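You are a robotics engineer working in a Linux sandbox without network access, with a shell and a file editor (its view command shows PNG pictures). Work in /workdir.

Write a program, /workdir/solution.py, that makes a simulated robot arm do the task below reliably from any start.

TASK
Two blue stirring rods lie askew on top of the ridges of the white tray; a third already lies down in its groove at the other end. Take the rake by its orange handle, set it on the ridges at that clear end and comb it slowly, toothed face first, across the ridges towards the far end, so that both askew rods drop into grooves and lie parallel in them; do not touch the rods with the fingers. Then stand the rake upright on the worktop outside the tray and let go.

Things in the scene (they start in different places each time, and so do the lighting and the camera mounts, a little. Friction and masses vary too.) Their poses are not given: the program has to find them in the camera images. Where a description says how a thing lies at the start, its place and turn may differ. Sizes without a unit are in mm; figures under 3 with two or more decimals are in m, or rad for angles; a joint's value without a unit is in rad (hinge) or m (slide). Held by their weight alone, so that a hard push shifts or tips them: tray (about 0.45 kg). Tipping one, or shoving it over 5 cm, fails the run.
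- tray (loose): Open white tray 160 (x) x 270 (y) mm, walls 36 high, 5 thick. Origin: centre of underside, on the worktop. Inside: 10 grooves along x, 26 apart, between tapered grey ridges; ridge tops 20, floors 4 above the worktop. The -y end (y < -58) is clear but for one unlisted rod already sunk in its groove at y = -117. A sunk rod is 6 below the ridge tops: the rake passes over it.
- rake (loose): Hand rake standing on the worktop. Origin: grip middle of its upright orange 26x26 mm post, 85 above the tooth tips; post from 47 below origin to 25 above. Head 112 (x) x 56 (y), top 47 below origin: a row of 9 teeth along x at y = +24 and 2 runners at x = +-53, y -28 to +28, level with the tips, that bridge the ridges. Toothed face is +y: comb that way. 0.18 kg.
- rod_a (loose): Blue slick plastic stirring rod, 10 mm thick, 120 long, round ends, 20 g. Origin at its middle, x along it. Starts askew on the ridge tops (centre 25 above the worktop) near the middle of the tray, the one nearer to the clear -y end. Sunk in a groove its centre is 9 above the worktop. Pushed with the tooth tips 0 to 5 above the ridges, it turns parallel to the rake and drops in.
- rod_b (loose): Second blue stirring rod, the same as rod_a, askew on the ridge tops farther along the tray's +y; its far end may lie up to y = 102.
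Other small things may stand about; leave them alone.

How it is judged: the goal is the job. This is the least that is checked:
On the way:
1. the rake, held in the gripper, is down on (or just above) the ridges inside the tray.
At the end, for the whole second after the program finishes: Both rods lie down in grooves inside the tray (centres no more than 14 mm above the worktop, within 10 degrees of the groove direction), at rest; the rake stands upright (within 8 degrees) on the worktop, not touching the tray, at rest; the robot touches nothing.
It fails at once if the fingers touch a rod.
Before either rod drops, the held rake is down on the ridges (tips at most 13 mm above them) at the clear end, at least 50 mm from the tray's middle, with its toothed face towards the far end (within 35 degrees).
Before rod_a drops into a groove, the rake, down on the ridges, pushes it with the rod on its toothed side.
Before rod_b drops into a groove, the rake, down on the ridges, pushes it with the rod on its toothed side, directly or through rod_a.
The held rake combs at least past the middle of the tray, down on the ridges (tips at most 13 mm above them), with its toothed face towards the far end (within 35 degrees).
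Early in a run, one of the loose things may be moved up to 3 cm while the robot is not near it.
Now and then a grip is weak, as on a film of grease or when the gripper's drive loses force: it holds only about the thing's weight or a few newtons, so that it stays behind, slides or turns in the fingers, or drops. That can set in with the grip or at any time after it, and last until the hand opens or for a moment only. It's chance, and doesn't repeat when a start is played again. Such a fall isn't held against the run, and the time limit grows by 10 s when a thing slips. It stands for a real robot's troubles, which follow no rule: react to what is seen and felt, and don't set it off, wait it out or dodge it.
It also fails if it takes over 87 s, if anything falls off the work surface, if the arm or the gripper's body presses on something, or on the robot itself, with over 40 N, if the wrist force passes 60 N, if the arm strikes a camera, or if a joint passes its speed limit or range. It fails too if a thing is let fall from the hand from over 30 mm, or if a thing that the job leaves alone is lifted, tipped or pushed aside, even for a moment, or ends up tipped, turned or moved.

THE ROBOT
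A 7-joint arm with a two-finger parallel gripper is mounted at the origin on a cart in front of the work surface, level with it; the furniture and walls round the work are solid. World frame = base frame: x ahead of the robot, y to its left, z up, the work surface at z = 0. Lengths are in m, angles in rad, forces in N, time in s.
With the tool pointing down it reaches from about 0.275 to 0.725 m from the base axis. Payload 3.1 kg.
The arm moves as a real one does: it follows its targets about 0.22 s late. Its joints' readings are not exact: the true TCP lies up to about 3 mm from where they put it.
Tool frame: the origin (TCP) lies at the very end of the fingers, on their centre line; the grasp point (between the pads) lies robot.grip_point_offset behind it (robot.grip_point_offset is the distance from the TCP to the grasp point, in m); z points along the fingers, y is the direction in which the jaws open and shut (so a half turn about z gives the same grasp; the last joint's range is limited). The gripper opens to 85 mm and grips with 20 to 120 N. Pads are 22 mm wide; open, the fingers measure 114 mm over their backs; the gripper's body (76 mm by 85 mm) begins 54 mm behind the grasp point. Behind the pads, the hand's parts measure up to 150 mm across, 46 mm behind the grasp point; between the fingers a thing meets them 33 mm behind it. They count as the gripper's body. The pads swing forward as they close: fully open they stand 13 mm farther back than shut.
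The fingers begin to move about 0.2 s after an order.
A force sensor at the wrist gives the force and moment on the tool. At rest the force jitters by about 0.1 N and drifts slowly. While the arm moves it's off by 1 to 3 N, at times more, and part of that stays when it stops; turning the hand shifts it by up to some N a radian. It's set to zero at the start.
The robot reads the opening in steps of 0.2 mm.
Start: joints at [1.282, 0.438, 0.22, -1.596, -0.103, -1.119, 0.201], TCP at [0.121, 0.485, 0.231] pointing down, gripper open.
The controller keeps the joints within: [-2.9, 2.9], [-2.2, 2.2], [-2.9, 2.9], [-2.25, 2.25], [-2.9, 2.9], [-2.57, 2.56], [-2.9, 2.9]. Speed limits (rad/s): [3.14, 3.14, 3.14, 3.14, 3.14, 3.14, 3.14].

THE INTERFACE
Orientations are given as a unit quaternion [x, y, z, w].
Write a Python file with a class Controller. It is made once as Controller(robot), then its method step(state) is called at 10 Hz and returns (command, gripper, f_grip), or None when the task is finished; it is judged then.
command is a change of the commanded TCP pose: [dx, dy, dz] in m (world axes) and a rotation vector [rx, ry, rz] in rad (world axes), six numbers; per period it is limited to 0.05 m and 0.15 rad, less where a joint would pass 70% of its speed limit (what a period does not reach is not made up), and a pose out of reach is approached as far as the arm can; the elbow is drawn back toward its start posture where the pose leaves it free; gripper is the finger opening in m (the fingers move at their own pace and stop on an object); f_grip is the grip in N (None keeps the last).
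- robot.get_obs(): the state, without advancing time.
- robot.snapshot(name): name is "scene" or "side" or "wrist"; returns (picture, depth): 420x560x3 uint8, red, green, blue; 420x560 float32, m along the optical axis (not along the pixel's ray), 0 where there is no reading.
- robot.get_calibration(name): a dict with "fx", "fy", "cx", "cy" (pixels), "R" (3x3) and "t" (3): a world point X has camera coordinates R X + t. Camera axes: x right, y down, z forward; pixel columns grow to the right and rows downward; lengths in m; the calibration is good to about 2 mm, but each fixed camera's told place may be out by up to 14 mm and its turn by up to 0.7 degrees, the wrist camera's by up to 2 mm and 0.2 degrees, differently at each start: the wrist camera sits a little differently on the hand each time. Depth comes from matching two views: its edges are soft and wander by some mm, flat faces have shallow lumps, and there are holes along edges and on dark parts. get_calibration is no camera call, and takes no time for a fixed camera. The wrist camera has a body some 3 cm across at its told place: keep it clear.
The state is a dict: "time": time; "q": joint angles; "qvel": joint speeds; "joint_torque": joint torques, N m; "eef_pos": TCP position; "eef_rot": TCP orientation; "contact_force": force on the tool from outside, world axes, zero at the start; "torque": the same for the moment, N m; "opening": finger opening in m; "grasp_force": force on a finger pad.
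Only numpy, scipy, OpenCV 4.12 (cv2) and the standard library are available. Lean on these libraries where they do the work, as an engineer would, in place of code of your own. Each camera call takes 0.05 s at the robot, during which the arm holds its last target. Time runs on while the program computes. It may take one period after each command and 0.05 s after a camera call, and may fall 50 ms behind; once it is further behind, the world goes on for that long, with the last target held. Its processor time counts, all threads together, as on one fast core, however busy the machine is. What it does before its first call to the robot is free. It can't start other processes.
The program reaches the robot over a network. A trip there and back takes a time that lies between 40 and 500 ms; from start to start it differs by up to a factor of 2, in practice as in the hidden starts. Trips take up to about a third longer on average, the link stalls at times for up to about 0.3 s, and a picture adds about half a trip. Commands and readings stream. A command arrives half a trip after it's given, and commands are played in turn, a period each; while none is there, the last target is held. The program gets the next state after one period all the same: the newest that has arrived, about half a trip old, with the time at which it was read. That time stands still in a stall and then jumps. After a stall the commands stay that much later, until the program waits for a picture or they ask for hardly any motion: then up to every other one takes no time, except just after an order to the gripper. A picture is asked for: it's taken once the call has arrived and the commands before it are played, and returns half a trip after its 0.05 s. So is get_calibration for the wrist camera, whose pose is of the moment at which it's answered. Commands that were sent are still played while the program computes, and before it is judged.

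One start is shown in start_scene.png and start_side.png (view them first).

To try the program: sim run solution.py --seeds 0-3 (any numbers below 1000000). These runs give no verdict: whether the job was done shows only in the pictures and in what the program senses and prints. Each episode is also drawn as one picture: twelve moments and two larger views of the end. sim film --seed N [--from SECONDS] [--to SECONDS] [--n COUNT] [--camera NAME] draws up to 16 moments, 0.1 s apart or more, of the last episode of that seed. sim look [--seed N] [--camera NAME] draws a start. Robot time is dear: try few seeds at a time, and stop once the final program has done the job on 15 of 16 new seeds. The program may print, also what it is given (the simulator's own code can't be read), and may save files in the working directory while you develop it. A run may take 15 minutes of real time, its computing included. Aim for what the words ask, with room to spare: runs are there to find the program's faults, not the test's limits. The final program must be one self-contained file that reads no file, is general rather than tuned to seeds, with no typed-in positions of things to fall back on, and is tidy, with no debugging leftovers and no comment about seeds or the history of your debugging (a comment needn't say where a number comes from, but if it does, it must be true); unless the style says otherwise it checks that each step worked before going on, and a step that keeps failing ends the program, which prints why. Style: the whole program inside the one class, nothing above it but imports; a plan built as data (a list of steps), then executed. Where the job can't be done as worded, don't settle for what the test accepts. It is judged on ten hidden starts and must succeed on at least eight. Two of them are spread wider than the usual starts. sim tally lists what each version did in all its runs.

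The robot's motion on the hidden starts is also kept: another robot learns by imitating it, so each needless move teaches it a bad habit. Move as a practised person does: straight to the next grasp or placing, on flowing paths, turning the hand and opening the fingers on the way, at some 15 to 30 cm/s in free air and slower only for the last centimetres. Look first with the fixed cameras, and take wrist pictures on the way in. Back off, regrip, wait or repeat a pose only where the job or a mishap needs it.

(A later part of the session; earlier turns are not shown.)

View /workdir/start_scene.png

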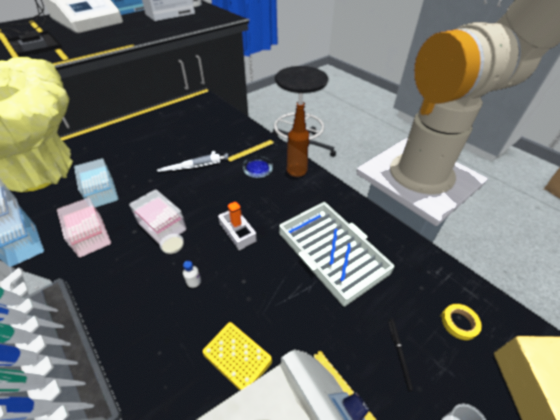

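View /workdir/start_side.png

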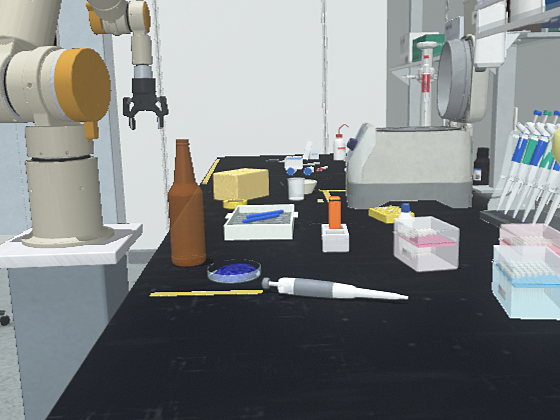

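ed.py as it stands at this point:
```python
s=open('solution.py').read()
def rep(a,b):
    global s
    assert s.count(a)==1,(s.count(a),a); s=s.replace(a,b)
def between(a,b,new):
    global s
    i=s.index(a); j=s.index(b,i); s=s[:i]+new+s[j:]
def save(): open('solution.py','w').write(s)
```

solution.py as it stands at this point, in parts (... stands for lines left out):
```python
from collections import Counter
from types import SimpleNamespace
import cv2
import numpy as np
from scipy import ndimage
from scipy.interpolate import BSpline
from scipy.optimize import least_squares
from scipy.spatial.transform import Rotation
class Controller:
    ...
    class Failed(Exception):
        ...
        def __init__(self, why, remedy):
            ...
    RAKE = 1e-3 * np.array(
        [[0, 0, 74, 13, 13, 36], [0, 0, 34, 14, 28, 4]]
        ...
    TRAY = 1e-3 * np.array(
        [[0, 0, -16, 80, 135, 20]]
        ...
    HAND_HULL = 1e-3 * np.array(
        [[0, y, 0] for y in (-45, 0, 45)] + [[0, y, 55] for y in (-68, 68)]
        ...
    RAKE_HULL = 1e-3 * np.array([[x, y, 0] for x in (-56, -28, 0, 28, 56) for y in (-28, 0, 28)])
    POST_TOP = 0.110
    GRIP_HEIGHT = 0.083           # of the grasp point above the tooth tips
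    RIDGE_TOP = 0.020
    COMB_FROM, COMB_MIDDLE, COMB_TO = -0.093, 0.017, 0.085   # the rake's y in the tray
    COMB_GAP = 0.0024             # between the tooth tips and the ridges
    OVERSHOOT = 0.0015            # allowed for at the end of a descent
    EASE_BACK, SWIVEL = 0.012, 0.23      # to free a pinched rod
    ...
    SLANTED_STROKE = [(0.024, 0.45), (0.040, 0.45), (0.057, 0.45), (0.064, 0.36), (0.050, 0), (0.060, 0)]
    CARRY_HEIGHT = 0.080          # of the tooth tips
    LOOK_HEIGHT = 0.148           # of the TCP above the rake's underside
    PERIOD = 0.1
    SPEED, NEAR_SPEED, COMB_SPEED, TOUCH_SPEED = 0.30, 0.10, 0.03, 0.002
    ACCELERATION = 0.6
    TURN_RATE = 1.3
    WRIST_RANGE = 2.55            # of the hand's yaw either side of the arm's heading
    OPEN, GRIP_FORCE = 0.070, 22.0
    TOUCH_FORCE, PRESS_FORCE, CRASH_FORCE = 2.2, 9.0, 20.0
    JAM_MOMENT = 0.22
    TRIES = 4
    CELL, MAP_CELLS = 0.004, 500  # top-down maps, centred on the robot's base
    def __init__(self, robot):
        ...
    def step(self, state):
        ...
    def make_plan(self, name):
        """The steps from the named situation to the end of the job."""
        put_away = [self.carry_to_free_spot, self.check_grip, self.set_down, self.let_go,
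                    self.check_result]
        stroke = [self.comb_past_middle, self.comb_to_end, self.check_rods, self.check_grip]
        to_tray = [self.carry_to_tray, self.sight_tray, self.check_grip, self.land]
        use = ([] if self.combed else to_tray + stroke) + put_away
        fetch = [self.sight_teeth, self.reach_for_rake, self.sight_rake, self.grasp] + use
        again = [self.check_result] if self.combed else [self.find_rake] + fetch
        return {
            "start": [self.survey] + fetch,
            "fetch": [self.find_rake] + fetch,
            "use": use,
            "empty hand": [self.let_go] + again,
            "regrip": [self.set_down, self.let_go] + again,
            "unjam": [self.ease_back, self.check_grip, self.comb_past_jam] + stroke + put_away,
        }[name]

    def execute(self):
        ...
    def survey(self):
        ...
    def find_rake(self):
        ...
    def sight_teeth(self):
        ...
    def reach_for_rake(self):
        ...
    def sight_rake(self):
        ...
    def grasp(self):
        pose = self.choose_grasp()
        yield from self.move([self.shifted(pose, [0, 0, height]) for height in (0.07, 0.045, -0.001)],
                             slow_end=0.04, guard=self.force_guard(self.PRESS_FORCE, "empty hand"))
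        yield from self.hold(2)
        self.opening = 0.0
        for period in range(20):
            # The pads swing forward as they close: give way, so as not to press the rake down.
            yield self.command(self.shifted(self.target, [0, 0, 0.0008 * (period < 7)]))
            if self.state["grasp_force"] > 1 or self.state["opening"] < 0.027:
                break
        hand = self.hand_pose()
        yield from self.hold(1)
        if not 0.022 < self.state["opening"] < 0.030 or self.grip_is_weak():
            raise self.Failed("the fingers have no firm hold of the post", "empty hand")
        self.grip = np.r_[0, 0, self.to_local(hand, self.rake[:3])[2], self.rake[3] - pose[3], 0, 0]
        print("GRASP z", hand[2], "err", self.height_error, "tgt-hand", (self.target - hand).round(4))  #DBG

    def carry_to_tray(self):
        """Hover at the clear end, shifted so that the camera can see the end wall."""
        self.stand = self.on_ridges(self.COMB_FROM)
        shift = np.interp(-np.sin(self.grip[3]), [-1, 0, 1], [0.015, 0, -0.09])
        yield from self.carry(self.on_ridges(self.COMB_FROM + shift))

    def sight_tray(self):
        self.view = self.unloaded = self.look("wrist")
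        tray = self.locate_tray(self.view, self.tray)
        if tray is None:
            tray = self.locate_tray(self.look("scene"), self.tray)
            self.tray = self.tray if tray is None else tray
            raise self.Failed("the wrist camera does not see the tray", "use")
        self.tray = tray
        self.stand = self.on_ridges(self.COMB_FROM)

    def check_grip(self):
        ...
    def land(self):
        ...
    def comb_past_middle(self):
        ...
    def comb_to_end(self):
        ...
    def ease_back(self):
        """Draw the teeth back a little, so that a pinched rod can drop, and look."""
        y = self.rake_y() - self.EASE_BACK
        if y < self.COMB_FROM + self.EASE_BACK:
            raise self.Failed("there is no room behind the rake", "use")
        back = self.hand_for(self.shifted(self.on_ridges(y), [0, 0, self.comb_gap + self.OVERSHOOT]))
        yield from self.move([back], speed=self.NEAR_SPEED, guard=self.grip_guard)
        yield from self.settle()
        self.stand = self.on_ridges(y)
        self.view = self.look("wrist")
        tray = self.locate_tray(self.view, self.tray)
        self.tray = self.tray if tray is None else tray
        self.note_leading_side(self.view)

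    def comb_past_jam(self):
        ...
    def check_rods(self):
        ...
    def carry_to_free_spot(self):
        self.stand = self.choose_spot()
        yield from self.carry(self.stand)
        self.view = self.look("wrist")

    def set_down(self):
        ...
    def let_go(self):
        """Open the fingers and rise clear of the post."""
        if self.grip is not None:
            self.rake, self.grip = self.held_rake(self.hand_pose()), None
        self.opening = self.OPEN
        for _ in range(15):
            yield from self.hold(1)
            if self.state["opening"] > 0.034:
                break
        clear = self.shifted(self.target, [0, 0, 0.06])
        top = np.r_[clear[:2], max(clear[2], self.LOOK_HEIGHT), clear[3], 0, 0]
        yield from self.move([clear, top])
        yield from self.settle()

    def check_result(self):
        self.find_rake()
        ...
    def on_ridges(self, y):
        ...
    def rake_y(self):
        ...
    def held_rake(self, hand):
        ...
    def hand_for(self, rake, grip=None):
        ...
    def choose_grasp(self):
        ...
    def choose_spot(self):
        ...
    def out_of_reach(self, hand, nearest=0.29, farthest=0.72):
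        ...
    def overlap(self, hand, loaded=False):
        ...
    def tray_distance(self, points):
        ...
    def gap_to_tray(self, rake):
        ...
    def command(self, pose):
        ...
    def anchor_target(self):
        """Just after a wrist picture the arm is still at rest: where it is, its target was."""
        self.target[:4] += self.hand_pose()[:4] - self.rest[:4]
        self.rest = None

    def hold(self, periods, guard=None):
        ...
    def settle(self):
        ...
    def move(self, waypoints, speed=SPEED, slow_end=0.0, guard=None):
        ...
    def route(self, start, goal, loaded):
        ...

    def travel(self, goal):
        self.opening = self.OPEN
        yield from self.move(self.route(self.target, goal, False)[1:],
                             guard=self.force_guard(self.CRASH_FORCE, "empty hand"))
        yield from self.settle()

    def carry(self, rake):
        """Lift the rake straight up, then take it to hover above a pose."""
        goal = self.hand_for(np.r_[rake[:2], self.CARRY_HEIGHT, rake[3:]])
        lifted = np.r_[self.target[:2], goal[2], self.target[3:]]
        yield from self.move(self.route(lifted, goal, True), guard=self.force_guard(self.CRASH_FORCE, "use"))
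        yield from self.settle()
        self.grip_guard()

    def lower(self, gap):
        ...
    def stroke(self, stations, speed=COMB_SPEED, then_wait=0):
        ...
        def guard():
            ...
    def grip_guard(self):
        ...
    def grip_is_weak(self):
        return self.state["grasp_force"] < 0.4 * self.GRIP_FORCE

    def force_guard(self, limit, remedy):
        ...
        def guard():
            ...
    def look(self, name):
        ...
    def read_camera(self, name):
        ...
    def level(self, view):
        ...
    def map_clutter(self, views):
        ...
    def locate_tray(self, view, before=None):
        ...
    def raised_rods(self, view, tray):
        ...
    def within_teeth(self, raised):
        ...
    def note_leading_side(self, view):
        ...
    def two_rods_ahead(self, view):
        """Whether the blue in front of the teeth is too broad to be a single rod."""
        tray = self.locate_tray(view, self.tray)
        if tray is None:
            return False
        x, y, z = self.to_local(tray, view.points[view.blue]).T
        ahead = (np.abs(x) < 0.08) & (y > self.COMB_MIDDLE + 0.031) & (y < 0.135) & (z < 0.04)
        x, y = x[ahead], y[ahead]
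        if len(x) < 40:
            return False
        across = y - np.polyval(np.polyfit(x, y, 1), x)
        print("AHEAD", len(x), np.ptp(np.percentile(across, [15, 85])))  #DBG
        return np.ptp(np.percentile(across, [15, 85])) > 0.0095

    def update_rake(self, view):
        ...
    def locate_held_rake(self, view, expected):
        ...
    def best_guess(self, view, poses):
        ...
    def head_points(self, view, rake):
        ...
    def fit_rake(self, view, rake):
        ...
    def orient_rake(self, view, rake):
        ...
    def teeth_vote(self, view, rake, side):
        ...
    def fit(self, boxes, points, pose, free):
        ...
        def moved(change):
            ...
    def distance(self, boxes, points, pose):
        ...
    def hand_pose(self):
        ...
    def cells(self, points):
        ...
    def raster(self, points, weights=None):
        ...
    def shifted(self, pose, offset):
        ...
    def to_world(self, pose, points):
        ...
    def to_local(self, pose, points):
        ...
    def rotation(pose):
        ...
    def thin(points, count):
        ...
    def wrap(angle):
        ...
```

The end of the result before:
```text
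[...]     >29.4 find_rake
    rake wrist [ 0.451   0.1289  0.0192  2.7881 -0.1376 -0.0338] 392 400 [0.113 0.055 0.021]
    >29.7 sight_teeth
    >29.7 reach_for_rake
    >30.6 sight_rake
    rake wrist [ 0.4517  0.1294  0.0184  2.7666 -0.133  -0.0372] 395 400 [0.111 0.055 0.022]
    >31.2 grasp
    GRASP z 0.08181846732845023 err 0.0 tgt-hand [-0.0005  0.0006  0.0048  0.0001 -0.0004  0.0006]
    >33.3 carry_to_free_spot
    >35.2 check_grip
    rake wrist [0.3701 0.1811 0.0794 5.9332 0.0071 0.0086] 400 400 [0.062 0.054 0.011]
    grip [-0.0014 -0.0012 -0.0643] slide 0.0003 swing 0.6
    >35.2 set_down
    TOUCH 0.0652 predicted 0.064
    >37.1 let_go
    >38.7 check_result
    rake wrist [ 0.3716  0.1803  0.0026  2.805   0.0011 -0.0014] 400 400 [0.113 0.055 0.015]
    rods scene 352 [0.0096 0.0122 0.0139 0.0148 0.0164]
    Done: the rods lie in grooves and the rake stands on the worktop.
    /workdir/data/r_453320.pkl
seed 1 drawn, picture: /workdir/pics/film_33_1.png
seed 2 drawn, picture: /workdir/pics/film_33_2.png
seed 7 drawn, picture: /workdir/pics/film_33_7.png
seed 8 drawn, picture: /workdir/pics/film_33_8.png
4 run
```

```bash
cd /workdir; sim film --seed 8 --from 8.6 --to 11 --n 12 --camera side; awk '$1>8.4&&$1<10.4' data/live_493081.txt; echo; awk '$1>25.6&&$1<27.8' data/live_453320.txt; python3 -c "
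import pickle,cv2,numpy as np
L,P,C=pickle.load(open(f'data/r_493081.pkl','rb')); cv2.imwrite('m.png',np.hstack([P[i][1][0][...,::-1] for i in (3,4,5)]))"
```

View /workdir/m.png

View /workdir/pics/part_8_8.png

```text
picture: /workdir/pics/part_8_8.png
 8.43 carry_to_tray  [523.65 -75.67 145.27] [ 522.69 -187.08  141.29] [-0.9  0.8 -1.9] 25.7 28.0 [-0.05  0.09 -0.  ]
 8.56 carry_to_tray  [523.49 -61.62 145.27] [ 525.79 -169.82  145.83] [-0.5  0.1 -1.6] 25.7 28.0 [-0.09 -0.03 -0.01]
 8.64 carry_to_tray  [523.4  -53.21 145.27] [ 524.22 -154.12  145.99] [-0.5  0.7 -1.2] 25.7 28.0 [-0.02  0.01  0.01]
 8.75 carry_to_tray  [523.36 -50.38 145.27] [ 523.85 -131.81  146.49] [-0.3  1.3 -1.7] 25.7 27.9 [-0.07 -0.02 -0.02]
 8.83 carry_to_tray  [523.36 -50.38 145.27] [ 523.93 -112.4   146.83] [-0.6  1.2 -2.5] 25.9 13.5 [ 0.01 -0.01 -0.01]
 8.94 carry_to_tray  [523.36 -50.38 145.27] [523.75 -88.82 146.96] [ 1.   1.3 -2.2] 25.7 29.1 [ 0.04 -0.01  0.  ]
 9.02 carry_to_tray  [523.36 -50.38 145.27] [523.54 -75.57 147.06] [0.4 1.1 0.1] 26.0 0.0 [ 0.02  0.01 -0.01]
 9.15 set_down       [520.91 -50.82 145.  ] [523.35 -59.26 147.3 ] [0.1 1.3 0.2] 26.2 0.0 [0.03 0.01 0.  ]
 9.72 set_down       [518.37 -51.28 141.3 ] [521.95 -50.7  146.15] [-0.   0.8  0.1] 26.2 0.0 [ 0.01 -0.02 -0.01]
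 9.82 set_down       [518.37 -51.28 134.51] [522.01 -50.59 146.12] [-0.2  0.8 -0.1] 26.2 0.0 [-0.01 -0.01 -0.02]
 9.91 set_down       [518.37 -51.28 132.  ] [522.08 -50.52 146.1 ] [-0.3  0.7  0.2] 26.2 0.0 [-0.   -0.01 -0.01]
10.03 set_down       [518.37 -51.28 131.8 ] [521.48 -50.32 145.96] [ 0.1  0.7 -0.2] 26.2 0.0 [-0.01 -0.04 -0.01]
10.14 let_go         [518.37 -51.28 131.8 ] [520.46 -50.14 145.31] [0.2 0.9 0.8] 11.7 0.0 [-0.02 -0.01 -0.01]
10.24 let_go         [518.37 -51.28 131.8 ] [520.1  -49.83 143.23] [ 0.2  1.  -0. ] 0.2 0.0 [-0.01  0.01 -0.01]
10.32 let_go         [518.37 -51.28 131.8 ] [520.65 -49.68 141.77] [0.5 0.9 0.4] 0.0 0.0 [-0.   -0.02 -0.02]

25.61 grasp          [455.21 145.21  82.  ] [455.91 148.01  96.4 ] [-0.3 -0.1  0.2] 69.9 0.0 [ 0.14  0.01 -0.  ]
25.70 grasp          [455.19 145.36  82.79] [455.26 146.69  89.18] [-0.6 -0.3  0.3] 69.9 0.0 [0.16 0.   0.01]
25.81 grasp          [455.17 145.51  83.58] [454.98 145.88  83.98] [-0.2 -0.1 -0.1] 69.9 0.0 [0.16 0.01 0.02]
25.90 grasp          [455.16 145.66  84.36] [455.16 145.86  82.39] [ 0.1 -0.5 -0.1] 69.9 0.0 [0.17 0.   0.  ]
26.01 grasp          [455.14 145.81  85.15] [455.41 145.96  82.26] [ 0.  -0.1  0.1] 64.2 0.0 [ 0.16  0.01 -0.  ]
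26.10 grasp          [455.12 145.96  85.93] [455.34 145.85  82.19] [-0.  -0.4  0.1] 50.8 0.0 [ 0.16  0.   -0.01]
26.21 grasp          [455.11 146.11  86.72] [455.38 145.86  82.22] [ 0.2 -0.4  0.3] 34.2 0.0 [0.17 0.02 0.  ]
26.29 grasp          [455.11 146.11  86.72] [455.52 146.11  82.29] [ 0.1 -0.   0.6] 25.9 21.6 [ 0.19  0.04 -0.  ]
26.37 carry_to_free_ [455.1  146.11  89.62] [455.49 145.99  82.32] [0.2 1.1 0.4] 25.9 22.7 [ 0.52 -0.07  0.05]
26.37 carry_to_free_ [454.95 146.14  98.07] [455.49 145.99  82.32] [0.2 1.1 0.4] 25.9 22.7 [ 0.52 -0.07  0.05]
26.61 carry_to_free_ [454.15 146.28 112.22] [454.56 145.31  84.82] [ 0.1  0.2 -1. ] 25.9 9.4 [ 0.28 -0.01  0.03]
26.71 carry_to_free_ [451.42 146.76 129.73] [454.65 145.39  85.63] [-0.   0.1 -1.2] 25.9 9.1 [ 0.32 -0.04  0.05]
26.80 carry_to_free_ [446.19 147.67 141.44] [454.47 145.42  86.57] [ 0.3  0.8 -1.1] 25.9 9.1 [ 0.51 -0.12  0.09]
26.89 carry_to_free_ [438.67 148.99 144.55] [453.6  144.63  89.53] [ 0.1  0.6 -1.7] 25.9 9.1 [ 0.49 -0.05  0.08]
26.99 carry_to_free_ [426.61 151.1  144.55] [454.33 144.33  97.72] [-0.4  1.4 -1.9] 25.9 7.0 [ 0.48 -0.12  0.1 ]
27.10 carry_to_free_ [408.97 154.19 144.55] [453.84 145.46 111.69] [ 0.5  1.5 -1.4] 25.9 6.0 [ 0.43 -0.09  0.07]
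27.20 carry_to_free_ [389.59 157.58 144.55] [451.84 146.36 126.29] [ 0.3  0.1 -0.7] 24.7 0.9 [ 0.43 -0.07  0.03]
27.31 let_go         [389.59 157.58 144.55] [449.78 149.33 138.85] [1.  0.6 1. ] 7.3 0.0 [ 0.14 -0.09  0.01]
27.40 let_go         [389.59 157.58 144.55] [440.06 149.36 142.72] [-0.2 -0.   0.7] 0.0 0.0 [ 0.12 -0.03  0.01]
27.51 let_go         [389.59 157.58 144.55] [424.7  150.45 143.56] [0.1 0.1 0.1] 0.0 0.0 [ 0.12 -0.02 -0.01]
27.61 let_go         [389.59 157.58 144.55] [408.93 153.09 144.57] [-1.1 -1.1 -0.8] 0.0 0.0 [ 0.09  0.03 -0.01]
27.70 let_go         [389.59 157.58 144.55] [397.47 154.14 145.61] [-1.1 -0.7  0.2] 0.0 0.0 [ 0.02  0.09 -0.01]
```

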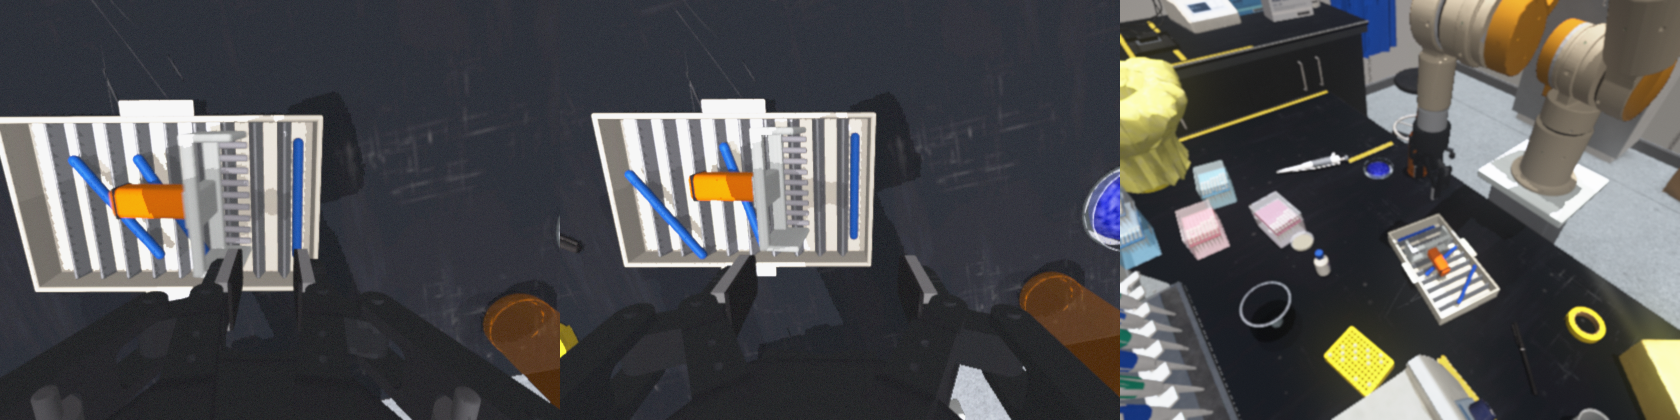

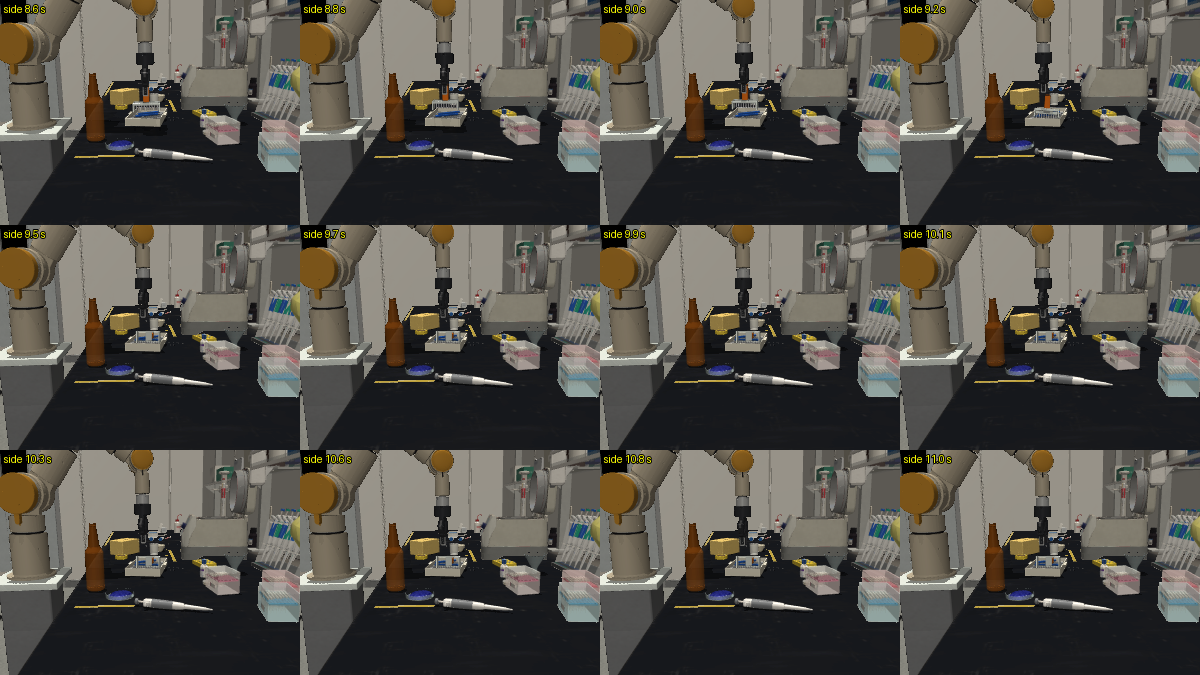

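```bash
cd /workdir; python3 - <<'E'
from ed import *
rep("< 0.4 * self.GRIP_FORCE","< 0.65 * self.GRIP_FORCE")
rep('''        print("GRASP z"''','''        self.stand = self.rake
        print("GRASP z"''')
rep('''        self.stand = self.on_ridges(self.COMB_FROM)
        shift =''','''        shift =''')
rep('''        self.stand = self.choose_spot()
        yield from self.carry(self.stand)
''','''        yield from self.carry(self.choose_spot())

    def sight_grip(self):
        yield from self.settle()
''')
rep("put_away = [self.carry_to_free_spot, self.check_grip, self.set_down, self.let_go,\n                    self.check_result]","put_away = [self.carry_to_free_spot, self.sight_grip, self.check_grip, self.set_down,\n                    self.let_go, self.check_result]")
rep('''            "regrip":''','''            "weak grip": [self.sight_grip, self.check_grip] + use,
            "regrip":''')
rep('''        self.view = self.unloaded = self.look("wrist")
''','''        yield from self.sight_grip()
        self.unloaded = self.view
''')
rep('''        yield from self.settle()
        self.stand = self.on_ridges(y)
        self.view = self.look("wrist")
''','''        self.stand = self.on_ridges(y)
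        yield from self.sight_grip()
''')
between("    def carry(self","    def lower",'''    def carry(self, stand):
        """Lift the rake straight up, then take it to hover above its next stand."""
        goal = self.hand_for(np.r_[stand[:2], self.CARRY_HEIGHT, stand[3:]])
        lifted = np.r_[self.target[:2], goal[2], self.target[3:]]
        crash_guard = self.force_guard(self.CRASH_FORCE, "use")

        def guard():
            crash_guard()
            if self.grip_is_weak() and np.linalg.norm(self.target[:2] - lifted[:2]) < 0.08:
                raise self.Failed("the grip has lost its force", "weak grip")
        yield from self.move(self.route(lifted, goal, True), guard=guard)
        self.stand = stand

''')
rep('''        yield from self.settle()
        self.view = self.look("wrist")

    def set_down''','''        yield from self.settle()
        self.view = self.look("wrist")
        self.grip_guard()

    def set_down''')
rep('''        x, y = x[ahead], y[ahead]
        if len(x) < 40:''','''        x, y = x[ahead], y[ahead]
        if np.sum(z[ahead] > self.RIDGE_TOP) < 30:''')
rep('''        self.target[:4] += self.hand_pose()[:4] - self.rest[:4]
''','''        error = self.hand_pose()[:4] - self.rest[:4]
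        self.target[:4] += error * (1.0 if np.linalg.norm(error[:3]) > 0.0025 else 0.5)
''')
save()
E
cat solution.py
```

```text
from collections import Counter
from types import SimpleNamespace

import cv2
import numpy as np
from scipy import ndimage
from scipy.interpolate import BSpline
from scipy.optimize import least_squares
from scipy.spatial.transform import Rotation


class Controller:
    """Combs two askew rods into the tray's grooves with the rake.

    A pose is [x, y, z, yaw, tilt_x, tilt_y]. The tray's and the rake's origins are at the
    middle of their undersides; the hand's is the TCP, and it points down at zero tilt.
    A step that moves the arm is a generator that yields one command per period.
    """

    class Failed(Exception):
        """A step did not work; `remedy` names the plan to go on with, if there is one."""

        def __init__(self, why, remedy):
            super().__init__(why)
            self.remedy = remedy

    # Shapes, as boxes: centre and half sizes. The tray's floor is made deep, so that
    # nothing is fitted to its underside.
    RAKE = 1e-3 * np.array(
        [[0, 0, 74, 13, 13, 36], [0, 0, 34, 14, 28, 4]]
        + [[0, 24 * s, 33, 56, 4, 5] for s in (-1, 1)]
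        + [[53 * s, 0, 19, 3, 28, 19] for s in (-1, 1)])
    TRAY = 1e-3 * np.array(
        [[0, 0, -16, 80, 135, 20]]
        + [[77.5 * s, 0, 18, 2.5, 135, 18] for s in (-1, 1)]
        + [[0, 132.5 * s, 18, 80, 2.5, 18] for s in (-1, 1)]
        + [[0, 26 * i, 12, 75, 3.5, 8] for i in range(-4, 5)])
    # Points on the undersides of the hand (fingers, links, camera) and of the rake.
    HAND_HULL = 1e-3 * np.array(
        [[0, y, 0] for y in (-45, 0, 45)] + [[0, y, 55] for y in (-68, 68)]
        + [[x, y, 70] for x in (-30, 30) for y in (-30, 30)] + [[75, 0, 125]]
        + [[x, y, 170] for x in (-45, 45) for y in (-45, 45)])
    RAKE_HULL = 1e-3 * np.array([[x, y, 0] for x in (-56, -28, 0, 28, 56) for y in (-28, 0, 28)])

    POST_TOP = 0.110
    GRIP_HEIGHT = 0.083           # of the grasp point above the tooth tips
    RIDGE_TOP = 0.020
    COMB_FROM, COMB_MIDDLE, COMB_TO = -0.093, 0.017, 0.085   # the rake's y in the tray
    COMB_GAP = 0.0024             # between the tooth tips and the ridges
    OVERSHOOT = 0.0015            # allowed for at the end of a descent
    EASE_BACK, SWIVEL = 0.012, 0.23      # to free a pinched rod
    # Stations (y, turn) that take two rods along askew until the front one is at the far wall.
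    SLANTED_STROKE = [(0.024, 0.45), (0.040, 0.45), (0.057, 0.45), (0.064, 0.36), (0.050, 0), (0.060, 0)]
    CARRY_HEIGHT = 0.080          # of the tooth tips
    LOOK_HEIGHT = 0.148           # of the TCP above the rake's underside

    PERIOD = 0.1
    SPEED, NEAR_SPEED, COMB_SPEED, TOUCH_SPEED = 0.30, 0.10, 0.03, 0.002
    ACCELERATION = 0.6
    TURN_RATE = 1.3
    WRIST_RANGE = 2.55            # of the hand's yaw either side of the arm's heading
    OPEN, GRIP_FORCE = 0.070, 22.0
    TOUCH_FORCE, PRESS_FORCE, CRASH_FORCE = 2.2, 9.0, 20.0
    JAM_MOMENT = 0.22
    TRIES = 4

    CELL, MAP_CELLS = 0.004, 500  # top-down maps, centred on the robot's base

    def __init__(self, robot):
        self.robot = robot
        self.state = robot.get_obs()
        self.target = np.r_[self.hand_pose()[:4], 0, 0]
        self.rest = None          # the target when the latest wrist picture was taken
        self.opening = self.state["opening"]
        self.cameras = {}
        self.rake = self.tray = None
        self.teeth_evidence = 0.0
        self.leading_side = 0.0   # of the tray, to which the farthest raised rod points
        self.height_error = 0.0   # of the rake as the wrist camera sees it
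        self.heights = self.bare = None
        self.grip = None          # the rake's place and yaw in the hand, while held
        self.stand = None         # the pose in which the held rake is to be set down
        self.view = None          # the latest wrist picture with the rake in hand
        self.unloaded = None      # the one taken over the tray, with the rake hanging free
        self.comb_gap = self.COMB_GAP
        self.combed = False
        self.commands = self.execute()

    def step(self, state):
        self.state = state
        if self.rest is not None:
            self.anchor_target()
        return next(self.commands, None)

    # ------------------------------------------------------------------ plan

    def make_plan(self, name):
        """The steps from the named situation to the end of the job."""
        put_away = [self.carry_to_free_spot, self.sight_grip, self.check_grip, self.set_down,
                    self.let_go, self.check_result]
        stroke = [self.comb_past_middle, self.comb_to_end, self.check_rods, self.check_grip]
        to_tray = [self.carry_to_tray, self.sight_tray, self.check_grip, self.land]
        use = ([] if self.combed else to_tray + stroke) + put_away
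        fetch = [self.sight_teeth, self.reach_for_rake, self.sight_rake, self.grasp] + use
        again = [self.check_result] if self.combed else [self.find_rake] + fetch
        return {
            "start": [self.survey] + fetch,
            "fetch": [self.find_rake] + fetch,
            "use": use,
            "empty hand": [self.let_go] + again,
            "weak grip": [self.sight_grip, self.check_grip] + use,
            "regrip": [self.set_down, self.let_go] + again,
            "unjam": [self.ease_back, self.check_grip, self.comb_past_jam] + stroke + put_away,
        }[name]

    def execute(self):
        plan, failures = self.make_plan("start"), Counter()
        while plan:
            step = plan.pop(0)
            try:
                yield from step() or ()
            except self.Failed as failure:
                failures[step.__name__] += 1
                print(f"{self.state['time']:.1f} s, {step.__name__}: {failure}")
                if failure.remedy is None or failures[step.__name__] >= self.TRIES:
                    print(f"Giving up at {step.__name__}: {failure}.")
                    return
                plan = self.make_plan(failure.remedy)
        print("Done: the rods lie in grooves and the rake stands on the worktop.")

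    # ----------------------------------------------------------------- steps

    def survey(self):
        """Find the tray, the rake and the clutter with the fixed cameras."""
        self.cameras = {name: self.read_camera(name) for name in ("wrist", "scene", "side")}
        views = [self.look("scene"), self.look("side")]
        self.tray = self.locate_tray(views[0])
        self.rake = None
        found = [self.update_rake(view) for view in reversed(views)]
        if self.tray is None or not any(found):
            raise self.Failed("the tray or the rake is not in sight", "start")
        self.note_leading_side(views[0])
        self.map_clutter(views)

    def find_rake(self):
        if not any(self.update_rake(self.look(name)) for name in ("wrist", "scene", "side")):
            raise self.Failed("no standing rake is in sight", "fetch")

    def sight_teeth(self):
        """If the fixed cameras left the toothed face in doubt, look at it on the way in."""
        if self.teeth_evidence > 0.25:
            return
        yaw = self.choose_grasp()[3]
        options = []
        for radius in (0.07, 0.10, 0.13):
            for angle in np.arange(24) * np.pi / 12:
                pose = np.r_[self.rake[:3], yaw, 0, 0]
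                pose[:3] += radius * np.cos(angle), radius * np.sin(angle), self.LOOK_HEIGHT + 0.02
                ahead = self.to_local(pose, self.rake[:3])[0]
                eye = self.to_local(self.rake, self.to_world(pose, self.cameras["wrist"].eye))
                cost = (np.linalg.norm(pose[:2] - self.target[:2]) + radius
                        + (abs(eye[1]) < 0.125) + (not -0.07 < ahead < 0.08)
                        + 10 * self.overlap(pose) + 10 * self.out_of_reach(pose))
                options.append((cost, pose))
        yield from self.travel(min(options, key=lambda option: option[0])[1])
        self.sight_rake()

    def reach_for_rake(self):
        """Go to just above the post, so that the last look comes right before the grasp."""
        pose = np.r_[self.rake[:3], self.choose_grasp()[3], 0, 0]
        pose = self.shifted(pose, [-0.012, 0, self.LOOK_HEIGHT])
        if np.linalg.norm((pose - self.target)[:4]) > 0.025:
            yield from self.travel(pose)

    def sight_rake(self):
        if not self.update_rake(self.look("wrist")):
            raise self.Failed("the wrist camera does not see the rake", "fetch")
        self.height_error = 0.0
        for support in (0.0, self.RIDGE_TOP):
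            if abs(self.rake[2] - support) < 0.005 and np.linalg.norm(self.rake[4:]) < 0.045:
                self.height_error = self.rake[2] - support
                self.rake[[2, 4, 5]] = support, 0, 0

    def grasp(self):
        pose = self.choose_grasp()
        yield from self.move([self.shifted(pose, [0, 0, height]) for height in (0.07, 0.045, -0.001)],
                             slow_end=0.04, guard=self.force_guard(self.PRESS_FORCE, "empty hand"))
        yield from self.hold(2)
        self.opening = 0.0
        for period in range(20):
            # The pads swing forward as they close: give way, so as not to press the rake down.
            yield self.command(self.shifted(self.target, [0, 0, 0.0008 * (period < 7)]))
            if self.state["grasp_force"] > 1 or self.state["opening"] < 0.027:
                break
        hand = self.hand_pose()
        yield from self.hold(1)
        if not 0.022 < self.state["opening"] < 0.030 or self.grip_is_weak():
            raise self.Failed("the fingers have no firm hold of the post", "empty hand")
        self.grip = np.r_[0, 0, self.to_local(hand, self.rake[:3])[2], self.rake[3] - pose[3], 0, 0]
        self.stand = self.rake
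        print("GRASP z", hand[2], "err", self.height_error, "tgt-hand", (self.target - hand).round(4))  #DBG

    def carry_to_tray(self):
        """Hover at the clear end, shifted so that the camera can see the end wall."""
        shift = np.interp(-np.sin(self.grip[3]), [-1, 0, 1], [0.015, 0, -0.09])
        yield from self.carry(self.on_ridges(self.COMB_FROM + shift))

    def sight_tray(self):
        yield from self.sight_grip()
        self.unloaded = self.view
        tray = self.locate_tray(self.view, self.tray)
        if tray is None:
            tray = self.locate_tray(self.look("scene"), self.tray)
            self.tray = self.tray if tray is None else tray
            raise self.Failed("the wrist camera does not see the tray", "use")
        self.tray = tray
        self.stand = self.on_ridges(self.COMB_FROM)

    def check_grip(self):
        """Measure how the rake sits in the fingers, in the latest wrist picture."""
        hand = self.view.hand
        expected = self.held_rake(hand)
        rake = self.locate_held_rake(self.view, expected)
        if rake is None:
            self.grip[2] = -self.POST_TOP
            raise self.Failed("the rake is not seen in its place in the fingers", "regrip")
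        slide = expected[2] + self.height_error - rake[2]
        swing = (rake[4:] - expected[4:]) @ self.rotation(hand).apply([0, 1, 0])[:2]
        print("grip", self.to_local(hand, rake[:3]).round(4), "slide", round(slide, 4), "swing", np.degrees(swing).round(1))  #DBG
        self.grip[:2] = self.to_local(hand, rake[:3])[:2]
        if slide > 0.005 or abs(swing) > 0.06 or abs(self.grip[0]) > 0.009:
            self.grip[2] = self.to_world(rake, self.RAKE_HULL)[:, 2].min() - self.height_error - hand[2]
            raise self.Failed("the rake is out of place in the fingers", "regrip")
        # Smaller shifts are allowed for, as far as they exceed what the camera can resolve.
        self.grip[2] -= slide * (slide > 0.001)
        self.grip[5] += swing - np.clip(swing, -0.012, 0.012)
        if self.grip_is_weak():
            raise self.Failed("the grip has lost its force", "regrip")

    def land(self):
        """Bring the tips down to skim the ridges: pressed on them, they would drag the tray."""
        yield from self.lower(self.comb_gap + self.OVERSHOOT)
        yield from self.hold(2)

    def comb_past_middle(self):
        y = self.rake_y()
        if y < self.COMB_MIDDLE - 0.005:
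            yield from self.stroke([(0.7 * y + 0.3 * self.COMB_MIDDLE, 0), (self.COMB_MIDDLE, 0)])

    def comb_to_end(self):
        """By now the first rod has mostly dropped. If not, the two must not share a groove."""
        stations = []
        if self.rake_y() < self.SLANTED_STROKE[1][0] and self.two_rods_ahead(self.look("scene")):
            stations = [(y, turn * self.leading_side) for y, turn in self.SLANTED_STROKE]
        yield from self.stroke(stations + [(self.COMB_TO, 0)], then_wait=3)

    def ease_back(self):
        """Draw the teeth back a little, so that a pinched rod can drop, and look."""
        y = self.rake_y() - self.EASE_BACK
        if y < self.COMB_FROM + self.EASE_BACK:
            raise self.Failed("there is no room behind the rake", "use")
        back = self.hand_for(self.shifted(self.on_ridges(y), [0, 0, self.comb_gap + self.OVERSHOOT]))
        yield from self.move([back], speed=self.NEAR_SPEED, guard=self.grip_guard)
        self.stand = self.on_ridges(y)
        yield from self.sight_grip()
        tray = self.locate_tray(self.view, self.tray)
        self.tray = self.tray if tray is None else tray
        self.note_leading_side(self.view)

    def comb_past_jam(self):
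        """A rod is pinched at its low end: lead with the other side and tip it over the ridge."""
        caught, swivel = self.rake_y() + self.EASE_BACK, self.SWIVEL * self.leading_side
        farthest = self.COMB_TO - 0.010
        yield from self.stroke(
            [(min(caught - 0.006, farthest), swivel), (min(caught + 0.010, farthest), swivel),
             (min(caught + 0.022, self.COMB_TO - 0.002), 0)], speed=0.6 * self.COMB_SPEED)

    def check_rods(self):
        self.view = self.look("wrist")
        if self.within_teeth(self.raised_rods(self.view, self.tray)):
            raise self.Failed("a rod still lies on the ridges", "use")
        self.combed = True

    def carry_to_free_spot(self):
        yield from self.carry(self.choose_spot())

    def sight_grip(self):
        yield from self.settle()
        self.view = self.look("wrist")
        self.grip_guard()

    def set_down(self):
        """Lower the rake until it is felt to stand."""
        contact = self.hand_for(self.stand)[2]
        if self.target[2] > contact + 0.003:
            yield from self.lower(0.002)
        lowest = self.stand[2] + self.GRIP_HEIGHT - self.robot.grip_point_offset - 0.008
        forces = [self.state["contact_force"][2]]
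        while self.target[2] > lowest:
            speed = self.TOUCH_SPEED * (0.4 if -0.002 < self.target[2] - contact < 0 else 1)
            yield self.command(self.shifted(self.target, [0, 0, -speed * self.PERIOD]))
            self.grip_guard()
            height, force = self.state["eef_pos"][2], self.state["contact_force"][2]
< truncated lines 304-601 >
...rn, eye

    def map_clutter(self, views):
        """Map the heights to keep above, and each cell's distance from anything not bare."""
        shape = (self.MAP_CELLS,) * 2
        heights = np.zeros(shape, np.float32)
        for view in views:
            points = view.points[(view.points[:, 2] > 0.012) & (view.points[:, 2] < 0.45)]
            points = points[(np.abs(np.hypot(*points[:, :2].T) - 0.56) < 0.31)
                            & (np.hypot(*(points[:, :2] - self.target[:2]).T) > 0.15)
                            & (np.hypot(*(points[:, :2] - self.rake[:2]).T) > 0.06)]
            np.maximum.at(heights, self.cells(points), points[:, 2])
        self.heights = cv2.dilate(heights, cv2.getStructuringElement(cv2.MORPH_ELLIPSE, (15, 15)))

        view = views[0]
        flat = view.dark & (np.abs(view.points[:, 2]) < 0.01)
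        seen = self.raster(view.points[flat])
        total = self.raster(view.points[flat], view.points[flat, 2])
        fine, broad = (cv2.GaussianBlur(total, (0, 0), sigma)
                       / (cv2.GaussianBlur(seen, (0, 0), sigma) + 1e-6) for sigma in (0.8, 6))
        things = self.raster(view.points[~flat & (np.abs(view.points[:, 2] - 0.15) < 0.16)]) > 0
        known = cv2.morphologyEx(np.uint8(seen > 0), cv2.MORPH_CLOSE, np.ones((7, 7), np.uint8))
        bumps = ndimage.label(fine - broad > 0.002)[0]
        things |= (bumps > 0) & (np.bincount(bumps.ravel()) > 16)[bumps] | (fine - broad > 0.0035)
        bare = (known > 0) & ~things
        self.dbg = fine - broad, bare  #DBG
        axis = (np.arange(self.MAP_CELLS) + 0.5 - self.MAP_CELLS / 2) * self.CELL
        centres = np.stack(np.meshgrid(axis, axis, [0.0], indexing="ij"), -1)[:, :, 0]
        bare |= (np.abs(self.to_local(self.rake, centres)[..., :2]) < [0.075, 0.05]).all(-1)
        self.bare = cv2.distanceTransform(np.uint8(bare), cv2.DIST_L2, 5) * self.CELL

    def locate_tray(self, view, before=None):
        """Match the tray's footprint from above, then fit its walls and ridges."""
        height = view.points[:, 2]
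        raised = (height < 0.045) & np.where(view.pale, height > -0.004, height > 0.009)
        if self.grip is not None:
            raised &= np.abs(self.to_local(self.held_rake(view.hand), view.points)
                             - [0, 0, 0.05]).max(1) > 0.058
        ground = view.dark & (np.abs(height) < 0.005)
        image = np.sign(self.raster(view.points[raised & (view.pale | view.blue)])) \
            - np.sign(self.raster(view.points[ground]))
        half = 46
        if before is None:
            yaws = np.radians(np.arange(0, 180, 6))
            low, high = self.cells(np.array([0.1, -0.7])), self.cells(np.array([1.0, 0.7]))
        else:
            yaws = before[3] + np.radians(np.arange(-16, 17, 4))
            middle = np.array(self.cells(before[:3]))
            low, high = np.maximum(middle - half - 20, 0), middle + half + 21
        image = image[low[0]:high[0], low[1]:high[1]]
        x, y = np.mgrid[-half:half + 1, -half:half + 1] * self.CELL
        best = -np.inf, None
        for yaw in yaws:
            outside = np.maximum(np.abs(x * np.cos(yaw) + y * np.sin(yaw)) - 0.080,
                                 np.abs(y * np.cos(yaw) - x * np.sin(yaw)) - 0.135)
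            template = np.float32(np.where(outside < 0, 1, -1) * (outside < 0.024))
            _, score, _, corner = cv2.minMaxLoc(cv2.matchTemplate(image, template, cv2.TM_CCORR))
            if score > best[0]:
                place = (np.add(corner[::-1], low) + half + 0.5 - self.MAP_CELLS / 2) * self.CELL
                best = score, np.r_[place, 0, yaw, 0, 0]
        tray = best[1]
        near = (np.abs(self.to_local(tray, view.points[raised])[:, :2]) < [0.09, 0.145]).all(1)
        points = view.points[raised][near]
        if len(points) < 500:
            return None
        walls = points[:, 2] > 0.024
        sample = np.r_[self.thin(points[walls], 350), self.thin(points[~walls], 250)]
        tray[2] = self.height_error if view.name == "wrist" else 0.0
        # Walls slimmed to sheets come first, lest points settle on a wall's hidden face.
        tray, _ = self.fit(self.TRAY - [0, 0, 0, 0.002, 0.002, 0], sample, tray, [0, 1, 3])
        tray, misfit = self.fit(self.TRAY, sample, tray, [0, 1, 3])
        print("tray", view.name, tray.round(4), best[0], np.mean(misfit < 0.003).round(2))  #DBG
        # Without an end wall in sight, the match may be out by a whole groove.
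        x, y, _ = np.abs(self.to_local(tray, points[walls])).T
        print("  end", np.sum((x < 0.07) & (np.abs(y - 0.1325) < 0.006)))  #DBG
        if np.mean(misfit < 0.004) < 0.5 or np.sum((x < 0.07) & (np.abs(y - 0.1325) < 0.006)) < 60:
            return None
        if before is None:
            x, y, z = self.to_local(tray, view.points[view.blue]).T
            y = y[(np.abs(x) < 0.075) & (np.abs(y) < 0.13) & (z < 0.04)]
            if len(y) < 20:
                return None
            sunk_rod_ahead = np.mean(np.sign(y) * (np.abs(y) > 0.108))
            askew_rods_ahead = np.mean(y * (np.abs(y) < 0.104))
            print("dir", sunk_rod_ahead, askew_rods_ahead)  #DBG
            if sunk_rod_ahead > 5 * askew_rods_ahead:
                tray[3] += np.pi
        return tray

    def raised_rods(self, view, tray):
        """The blue points, in the tray's frame, that are too high for a rod sunk in a groove."""
        blue = self.to_local(tray, view.points[view.blue])
        blue = blue[(np.abs(blue) < [0.08, 0.135, 0.05]).all(1)]
        print("rods", view.name, len(blue), np.percentile(blue[:, 2], [5, 50, 80, 90, 97]).round(4) if len(blue) else 0)  #DBG
        raised = blue[blue[:, 2] > 0.0185]
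        return raised if len(raised) > max(15, 0.12 * len(blue)) else raised[:0]

    def within_teeth(self, raised):
        """Whether a raised rod stands high enough for the teeth to push it."""
        return len(raised) > 0 and np.percentile(raised[:, 2], 90) > self.RIDGE_TOP + 0.0045

    def note_leading_side(self, view):
        x, y, z = self.raised_rods(view, self.tray).T
        if len(x):
            self.leading_side = np.sign(x[y + z > np.percentile(y + z, 88)].mean() - x.mean())

    def two_rods_ahead(self, view):
        """Whether the blue in front of the teeth is too broad to be a single rod."""
        tray = self.locate_tray(view, self.tray)
        if tray is None:
            return False
        x, y, z = self.to_local(tray, view.points[view.blue]).T
        ahead = (np.abs(x) < 0.08) & (y > self.COMB_MIDDLE + 0.031) & (y < 0.135) & (z < 0.04)
        x, y = x[ahead], y[ahead]
        if np.sum(z[ahead] > self.RIDGE_TOP) < 30:
            return False
        across = y - np.polyval(np.polyfit(x, y, 1), x)
        print("AHEAD", len(x), np.ptp(np.percentile(across, [15, 85])))  #DBG
        return np.ptp(np.percentile(across, [15, 85])) > 0.0095

    def update_rake(self, view):
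        """Find the rake by its post and head, and weigh which face has the teeth."""
        orange = view.points[view.orange]
        orange = orange[(orange[:, 2] > 0.05) & (orange[:, 2] < 0.21)
                        & (np.hypot(orange[:, 0], orange[:, 1]) < 0.8)]
        labels, count = ndimage.label(ndimage.binary_dilation(self.raster(orange) > 0))
        owners = labels[self.cells(orange)]
        for label in np.argsort(-np.bincount(owners, minlength=count + 1))[:count]:
            post = orange[owners == label]
            if len(post) < 25:
                break
            low, high = np.percentile(post, [3, 97], axis=0)
            if not 0.085 < high[2] < 0.165 or np.max((high - low)[:2]) > 0.055:
                continue
            base = np.r_[(low + high)[:2] / 2, max(high[2] - self.POST_TOP, 0)]
            rake = self.fit_rake(view, self.best_guess(
                view, [np.r_[base, yaw, 0, 0] for yaw in np.radians(np.arange(0, 180, 10))]))
            if rake is not None:
                self.orient_rake(view, rake)
                return True
        return False

    def locate_held_rake(self, view, expected):
        """Fit the held rake, which may have slid between the pads or swung about their axis."""
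        ahead, jaws, up = self.rotation(view.hand).as_matrix().T
        pivot = view.hand[:3] + self.robot.grip_point_offset * up
        guesses = []
        for angle in (0.0, -0.2, 0.2, -0.4, 0.4):
            turn = Rotation.from_rotvec(angle * jaws).as_matrix()
            for slide in (0.0, 0.01, 0.02, 0.032):
                for shift in (0.0, -0.012, 0.012):
                    place = pivot + turn @ (expected[:3] - pivot - slide * up + shift * ahead)
                    guesses.append(np.r_[place, expected[3], expected[4:] + angle * jaws[:2]])
        return self.fit_rake(view, self.best_guess(view, guesses))

    def best_guess(self, view, poses):
        """The rake pose whose surface passes nearest to the pale and orange points about it."""
        points = view.points[view.pale | view.orange]
        middle = np.mean(poses, axis=0)[:3] + [0, 0, 0.07]
        points = self.thin(points[(np.abs(points - middle) < [0.075, 0.075, 0.055]).all(1)], 200)
        return min(poses, key=lambda pose: np.minimum(
            np.abs(self.distance(self.RAKE, points, pose)), 0.008).sum())

    def head_points(self, view, rake):
        local = self.to_local(rake, view.points[view.pale])
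        return view.points[view.pale][(np.hypot(local[:, 0], local[:, 1]) < 0.075)
                                      & (np.abs(local[:, 2] - 0.037) < 0.017)]

    def fit_rake(self, view, rake):
        """Refine a guess of the rake's pose; None if the picture does not bear it out."""
        post = view.points[view.orange]
        post = post[np.linalg.norm(self.to_local(rake, post) - [0, 0, 0.075], axis=1) < 0.055]
        for _ in range(2):
            head = self.thin(self.head_points(view, rake), 400)
            if len(head) < 40 or len(post) < 20:
                return None
            rake, misfit = self.fit(self.RAKE, np.r_[head, self.thin(post, 150)], rake,
                                    np.arange(6 if view.name == "wrist" else 4))
        fitting = self.to_local(rake, head[misfit[:len(head)] < 0.003])
        print("rake", view.name, rake.round(4), len(fitting), len(head), np.ptp(fitting, axis=0).round(3) if len(fitting) else 0)  #DBG
        print("  post", np.mean(misfit[len(head):] < 0.005).round(2))  #DBG
        if (len(fitting) < 0.5 * len(head) or np.ptp(fitting[:, 0]) < 0.035
                or np.mean(misfit[len(head):] < 0.005) < 0.5):
            return None
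        return rake

    def orient_rake(self, view, rake):
        """Turn the fitted pose so that +y is the face where rays stop at the teeth."""
        if self.rake is None:
            self.teeth_evidence = 0.0
        else:
            rake[3] = self.rake[3] + self.wrap(2 * (rake[3] - self.rake[3])) / 2
        self.teeth_evidence += self.teeth_vote(view, rake, 1) - self.teeth_vote(view, rake, -1)
        if self.teeth_evidence < 0:
            rake[3] += np.pi
            self.teeth_evidence *= -1
        self.rake = rake

    def teeth_vote(self, view, rake, side):
        """Positive if rays stop at one long face of the head, negative if they pass."""
        grid = np.meshgrid(np.linspace(-0.046, 0.046, 47), [0.024 * side], [0.009, 0.013, 0.017])
        spots = self.to_world(rake, np.stack(grid, -1).reshape(-1, 3))
        back = (view.eye - spots) / np.linalg.norm(view.eye - spots, axis=1)[:, None]
        rays = spots + np.arange(-0.04, 0.11, 0.005)[:, None, None] * back
        clear = self.distance(self.RAKE, rays.reshape(-1, 3), rake).reshape(rays.shape[:2]).min(0)
        x, y, z = ((spots[clear > 0.002] - view.eye) @ view.turn).T
        told = view.camera.told
        pixels = [told["cy"] + told["fy"] * y / z, told["cx"] + told["fx"] * x / z]
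        behind = (ndimage.map_coordinates(view.depth, pixels, order=0) - z) / (0.005 + 0.008 * z)
        lit = ndimage.map_coordinates(view.lit, pixels, order=0)
        stopped = np.sum((np.abs(behind) < 1) & lit)
        passed = np.sum((behind > 1) | (np.abs(behind) < 1) & ~lit)
        print("   side", side, len(z), stopped, passed)  #DBG
        return (stopped - 0.6 * passed) / len(spots)

    def fit(self, boxes, points, pose, free):
        """Fit the `free` entries of a shape's pose to points on its surface."""
        def moved(change):
            return pose + change @ np.eye(6)[free]
        result = least_squares(lambda change: self.distance(boxes, points, moved(change)),
                               np.zeros(len(free)), loss="cauchy", f_scale=0.002, max_nfev=20, ftol=2e-4,
                               x_scale=np.array([0.004, 0.004, 0.004, 0.06, 0.06, 0.06])[free])
        return moved(result.x), np.abs(result.fun)

    # -------------------------------------------------------------- geometry

    def distance(self, boxes, points, pose):
        """Signed distance of points from a shape made of boxes."""
        beyond = np.abs(self.to_local(pose, points).T[:, None] - boxes.T[:3, :, None]) \
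            - boxes.T[3:, :, None]
        return (np.sqrt((np.maximum(beyond, 0) ** 2).sum(0)) + np.minimum(beyond.max(0), 0)).min(0)

    def hand_pose(self):
        """The hand's measured pose, with the yaw taken about the arm's heading."""
        position = self.state["eef_pos"]
        turn = Rotation.from_quat(self.state["eef_rot"]) * Rotation.from_rotvec([np.pi, 0, 0])
        tilt = Rotation.align_vectors([turn.apply([0, 0, 1])], [[0, 0, 1]])[0]
        heading = np.arctan2(position[1], position[0])
        yaw = heading + self.wrap((tilt.inv() * turn).as_rotvec()[2] - heading)
        return np.r_[position, yaw, tilt.as_rotvec()[:2]]

    def cells(self, points):
        index = np.clip(np.floor(points[..., :2] / self.CELL + self.MAP_CELLS / 2).astype(int),
                        0, self.MAP_CELLS - 1)
        return index[..., 0], index[..., 1]

    def raster(self, points, weights=None):
        """The number of points, or the sum of their weights, in each map cell."""
        shape = (self.MAP_CELLS,) * 2
        index = np.ravel_multi_index(self.cells(points), shape)
        return np.float32(np.bincount(index, weights, self.MAP_CELLS ** 2).reshape(shape))

    def shifted(self, pose, offset):
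        return np.r_[self.to_world(pose, offset), pose[3:]]

    def to_world(self, pose, points):
        return np.asarray(points) @ self.rotation(pose).as_matrix().T + pose[:3]

    def to_local(self, pose, points):
        return (points - pose[:3]) @ self.rotation(pose).as_matrix()

    @staticmethod
    def rotation(pose):
        return Rotation.from_rotvec([pose[4], pose[5], 0]) * Rotation.from_rotvec([0, 0, pose[3]])

    @staticmethod
    def thin(points, count):
        return points[np.linspace(0, len(points) - 1, min(count, len(points))).astype(int)]

    @staticmethod
    def wrap(angle):
        return (angle + np.pi) % (2 * np.pi) - np.pi
```

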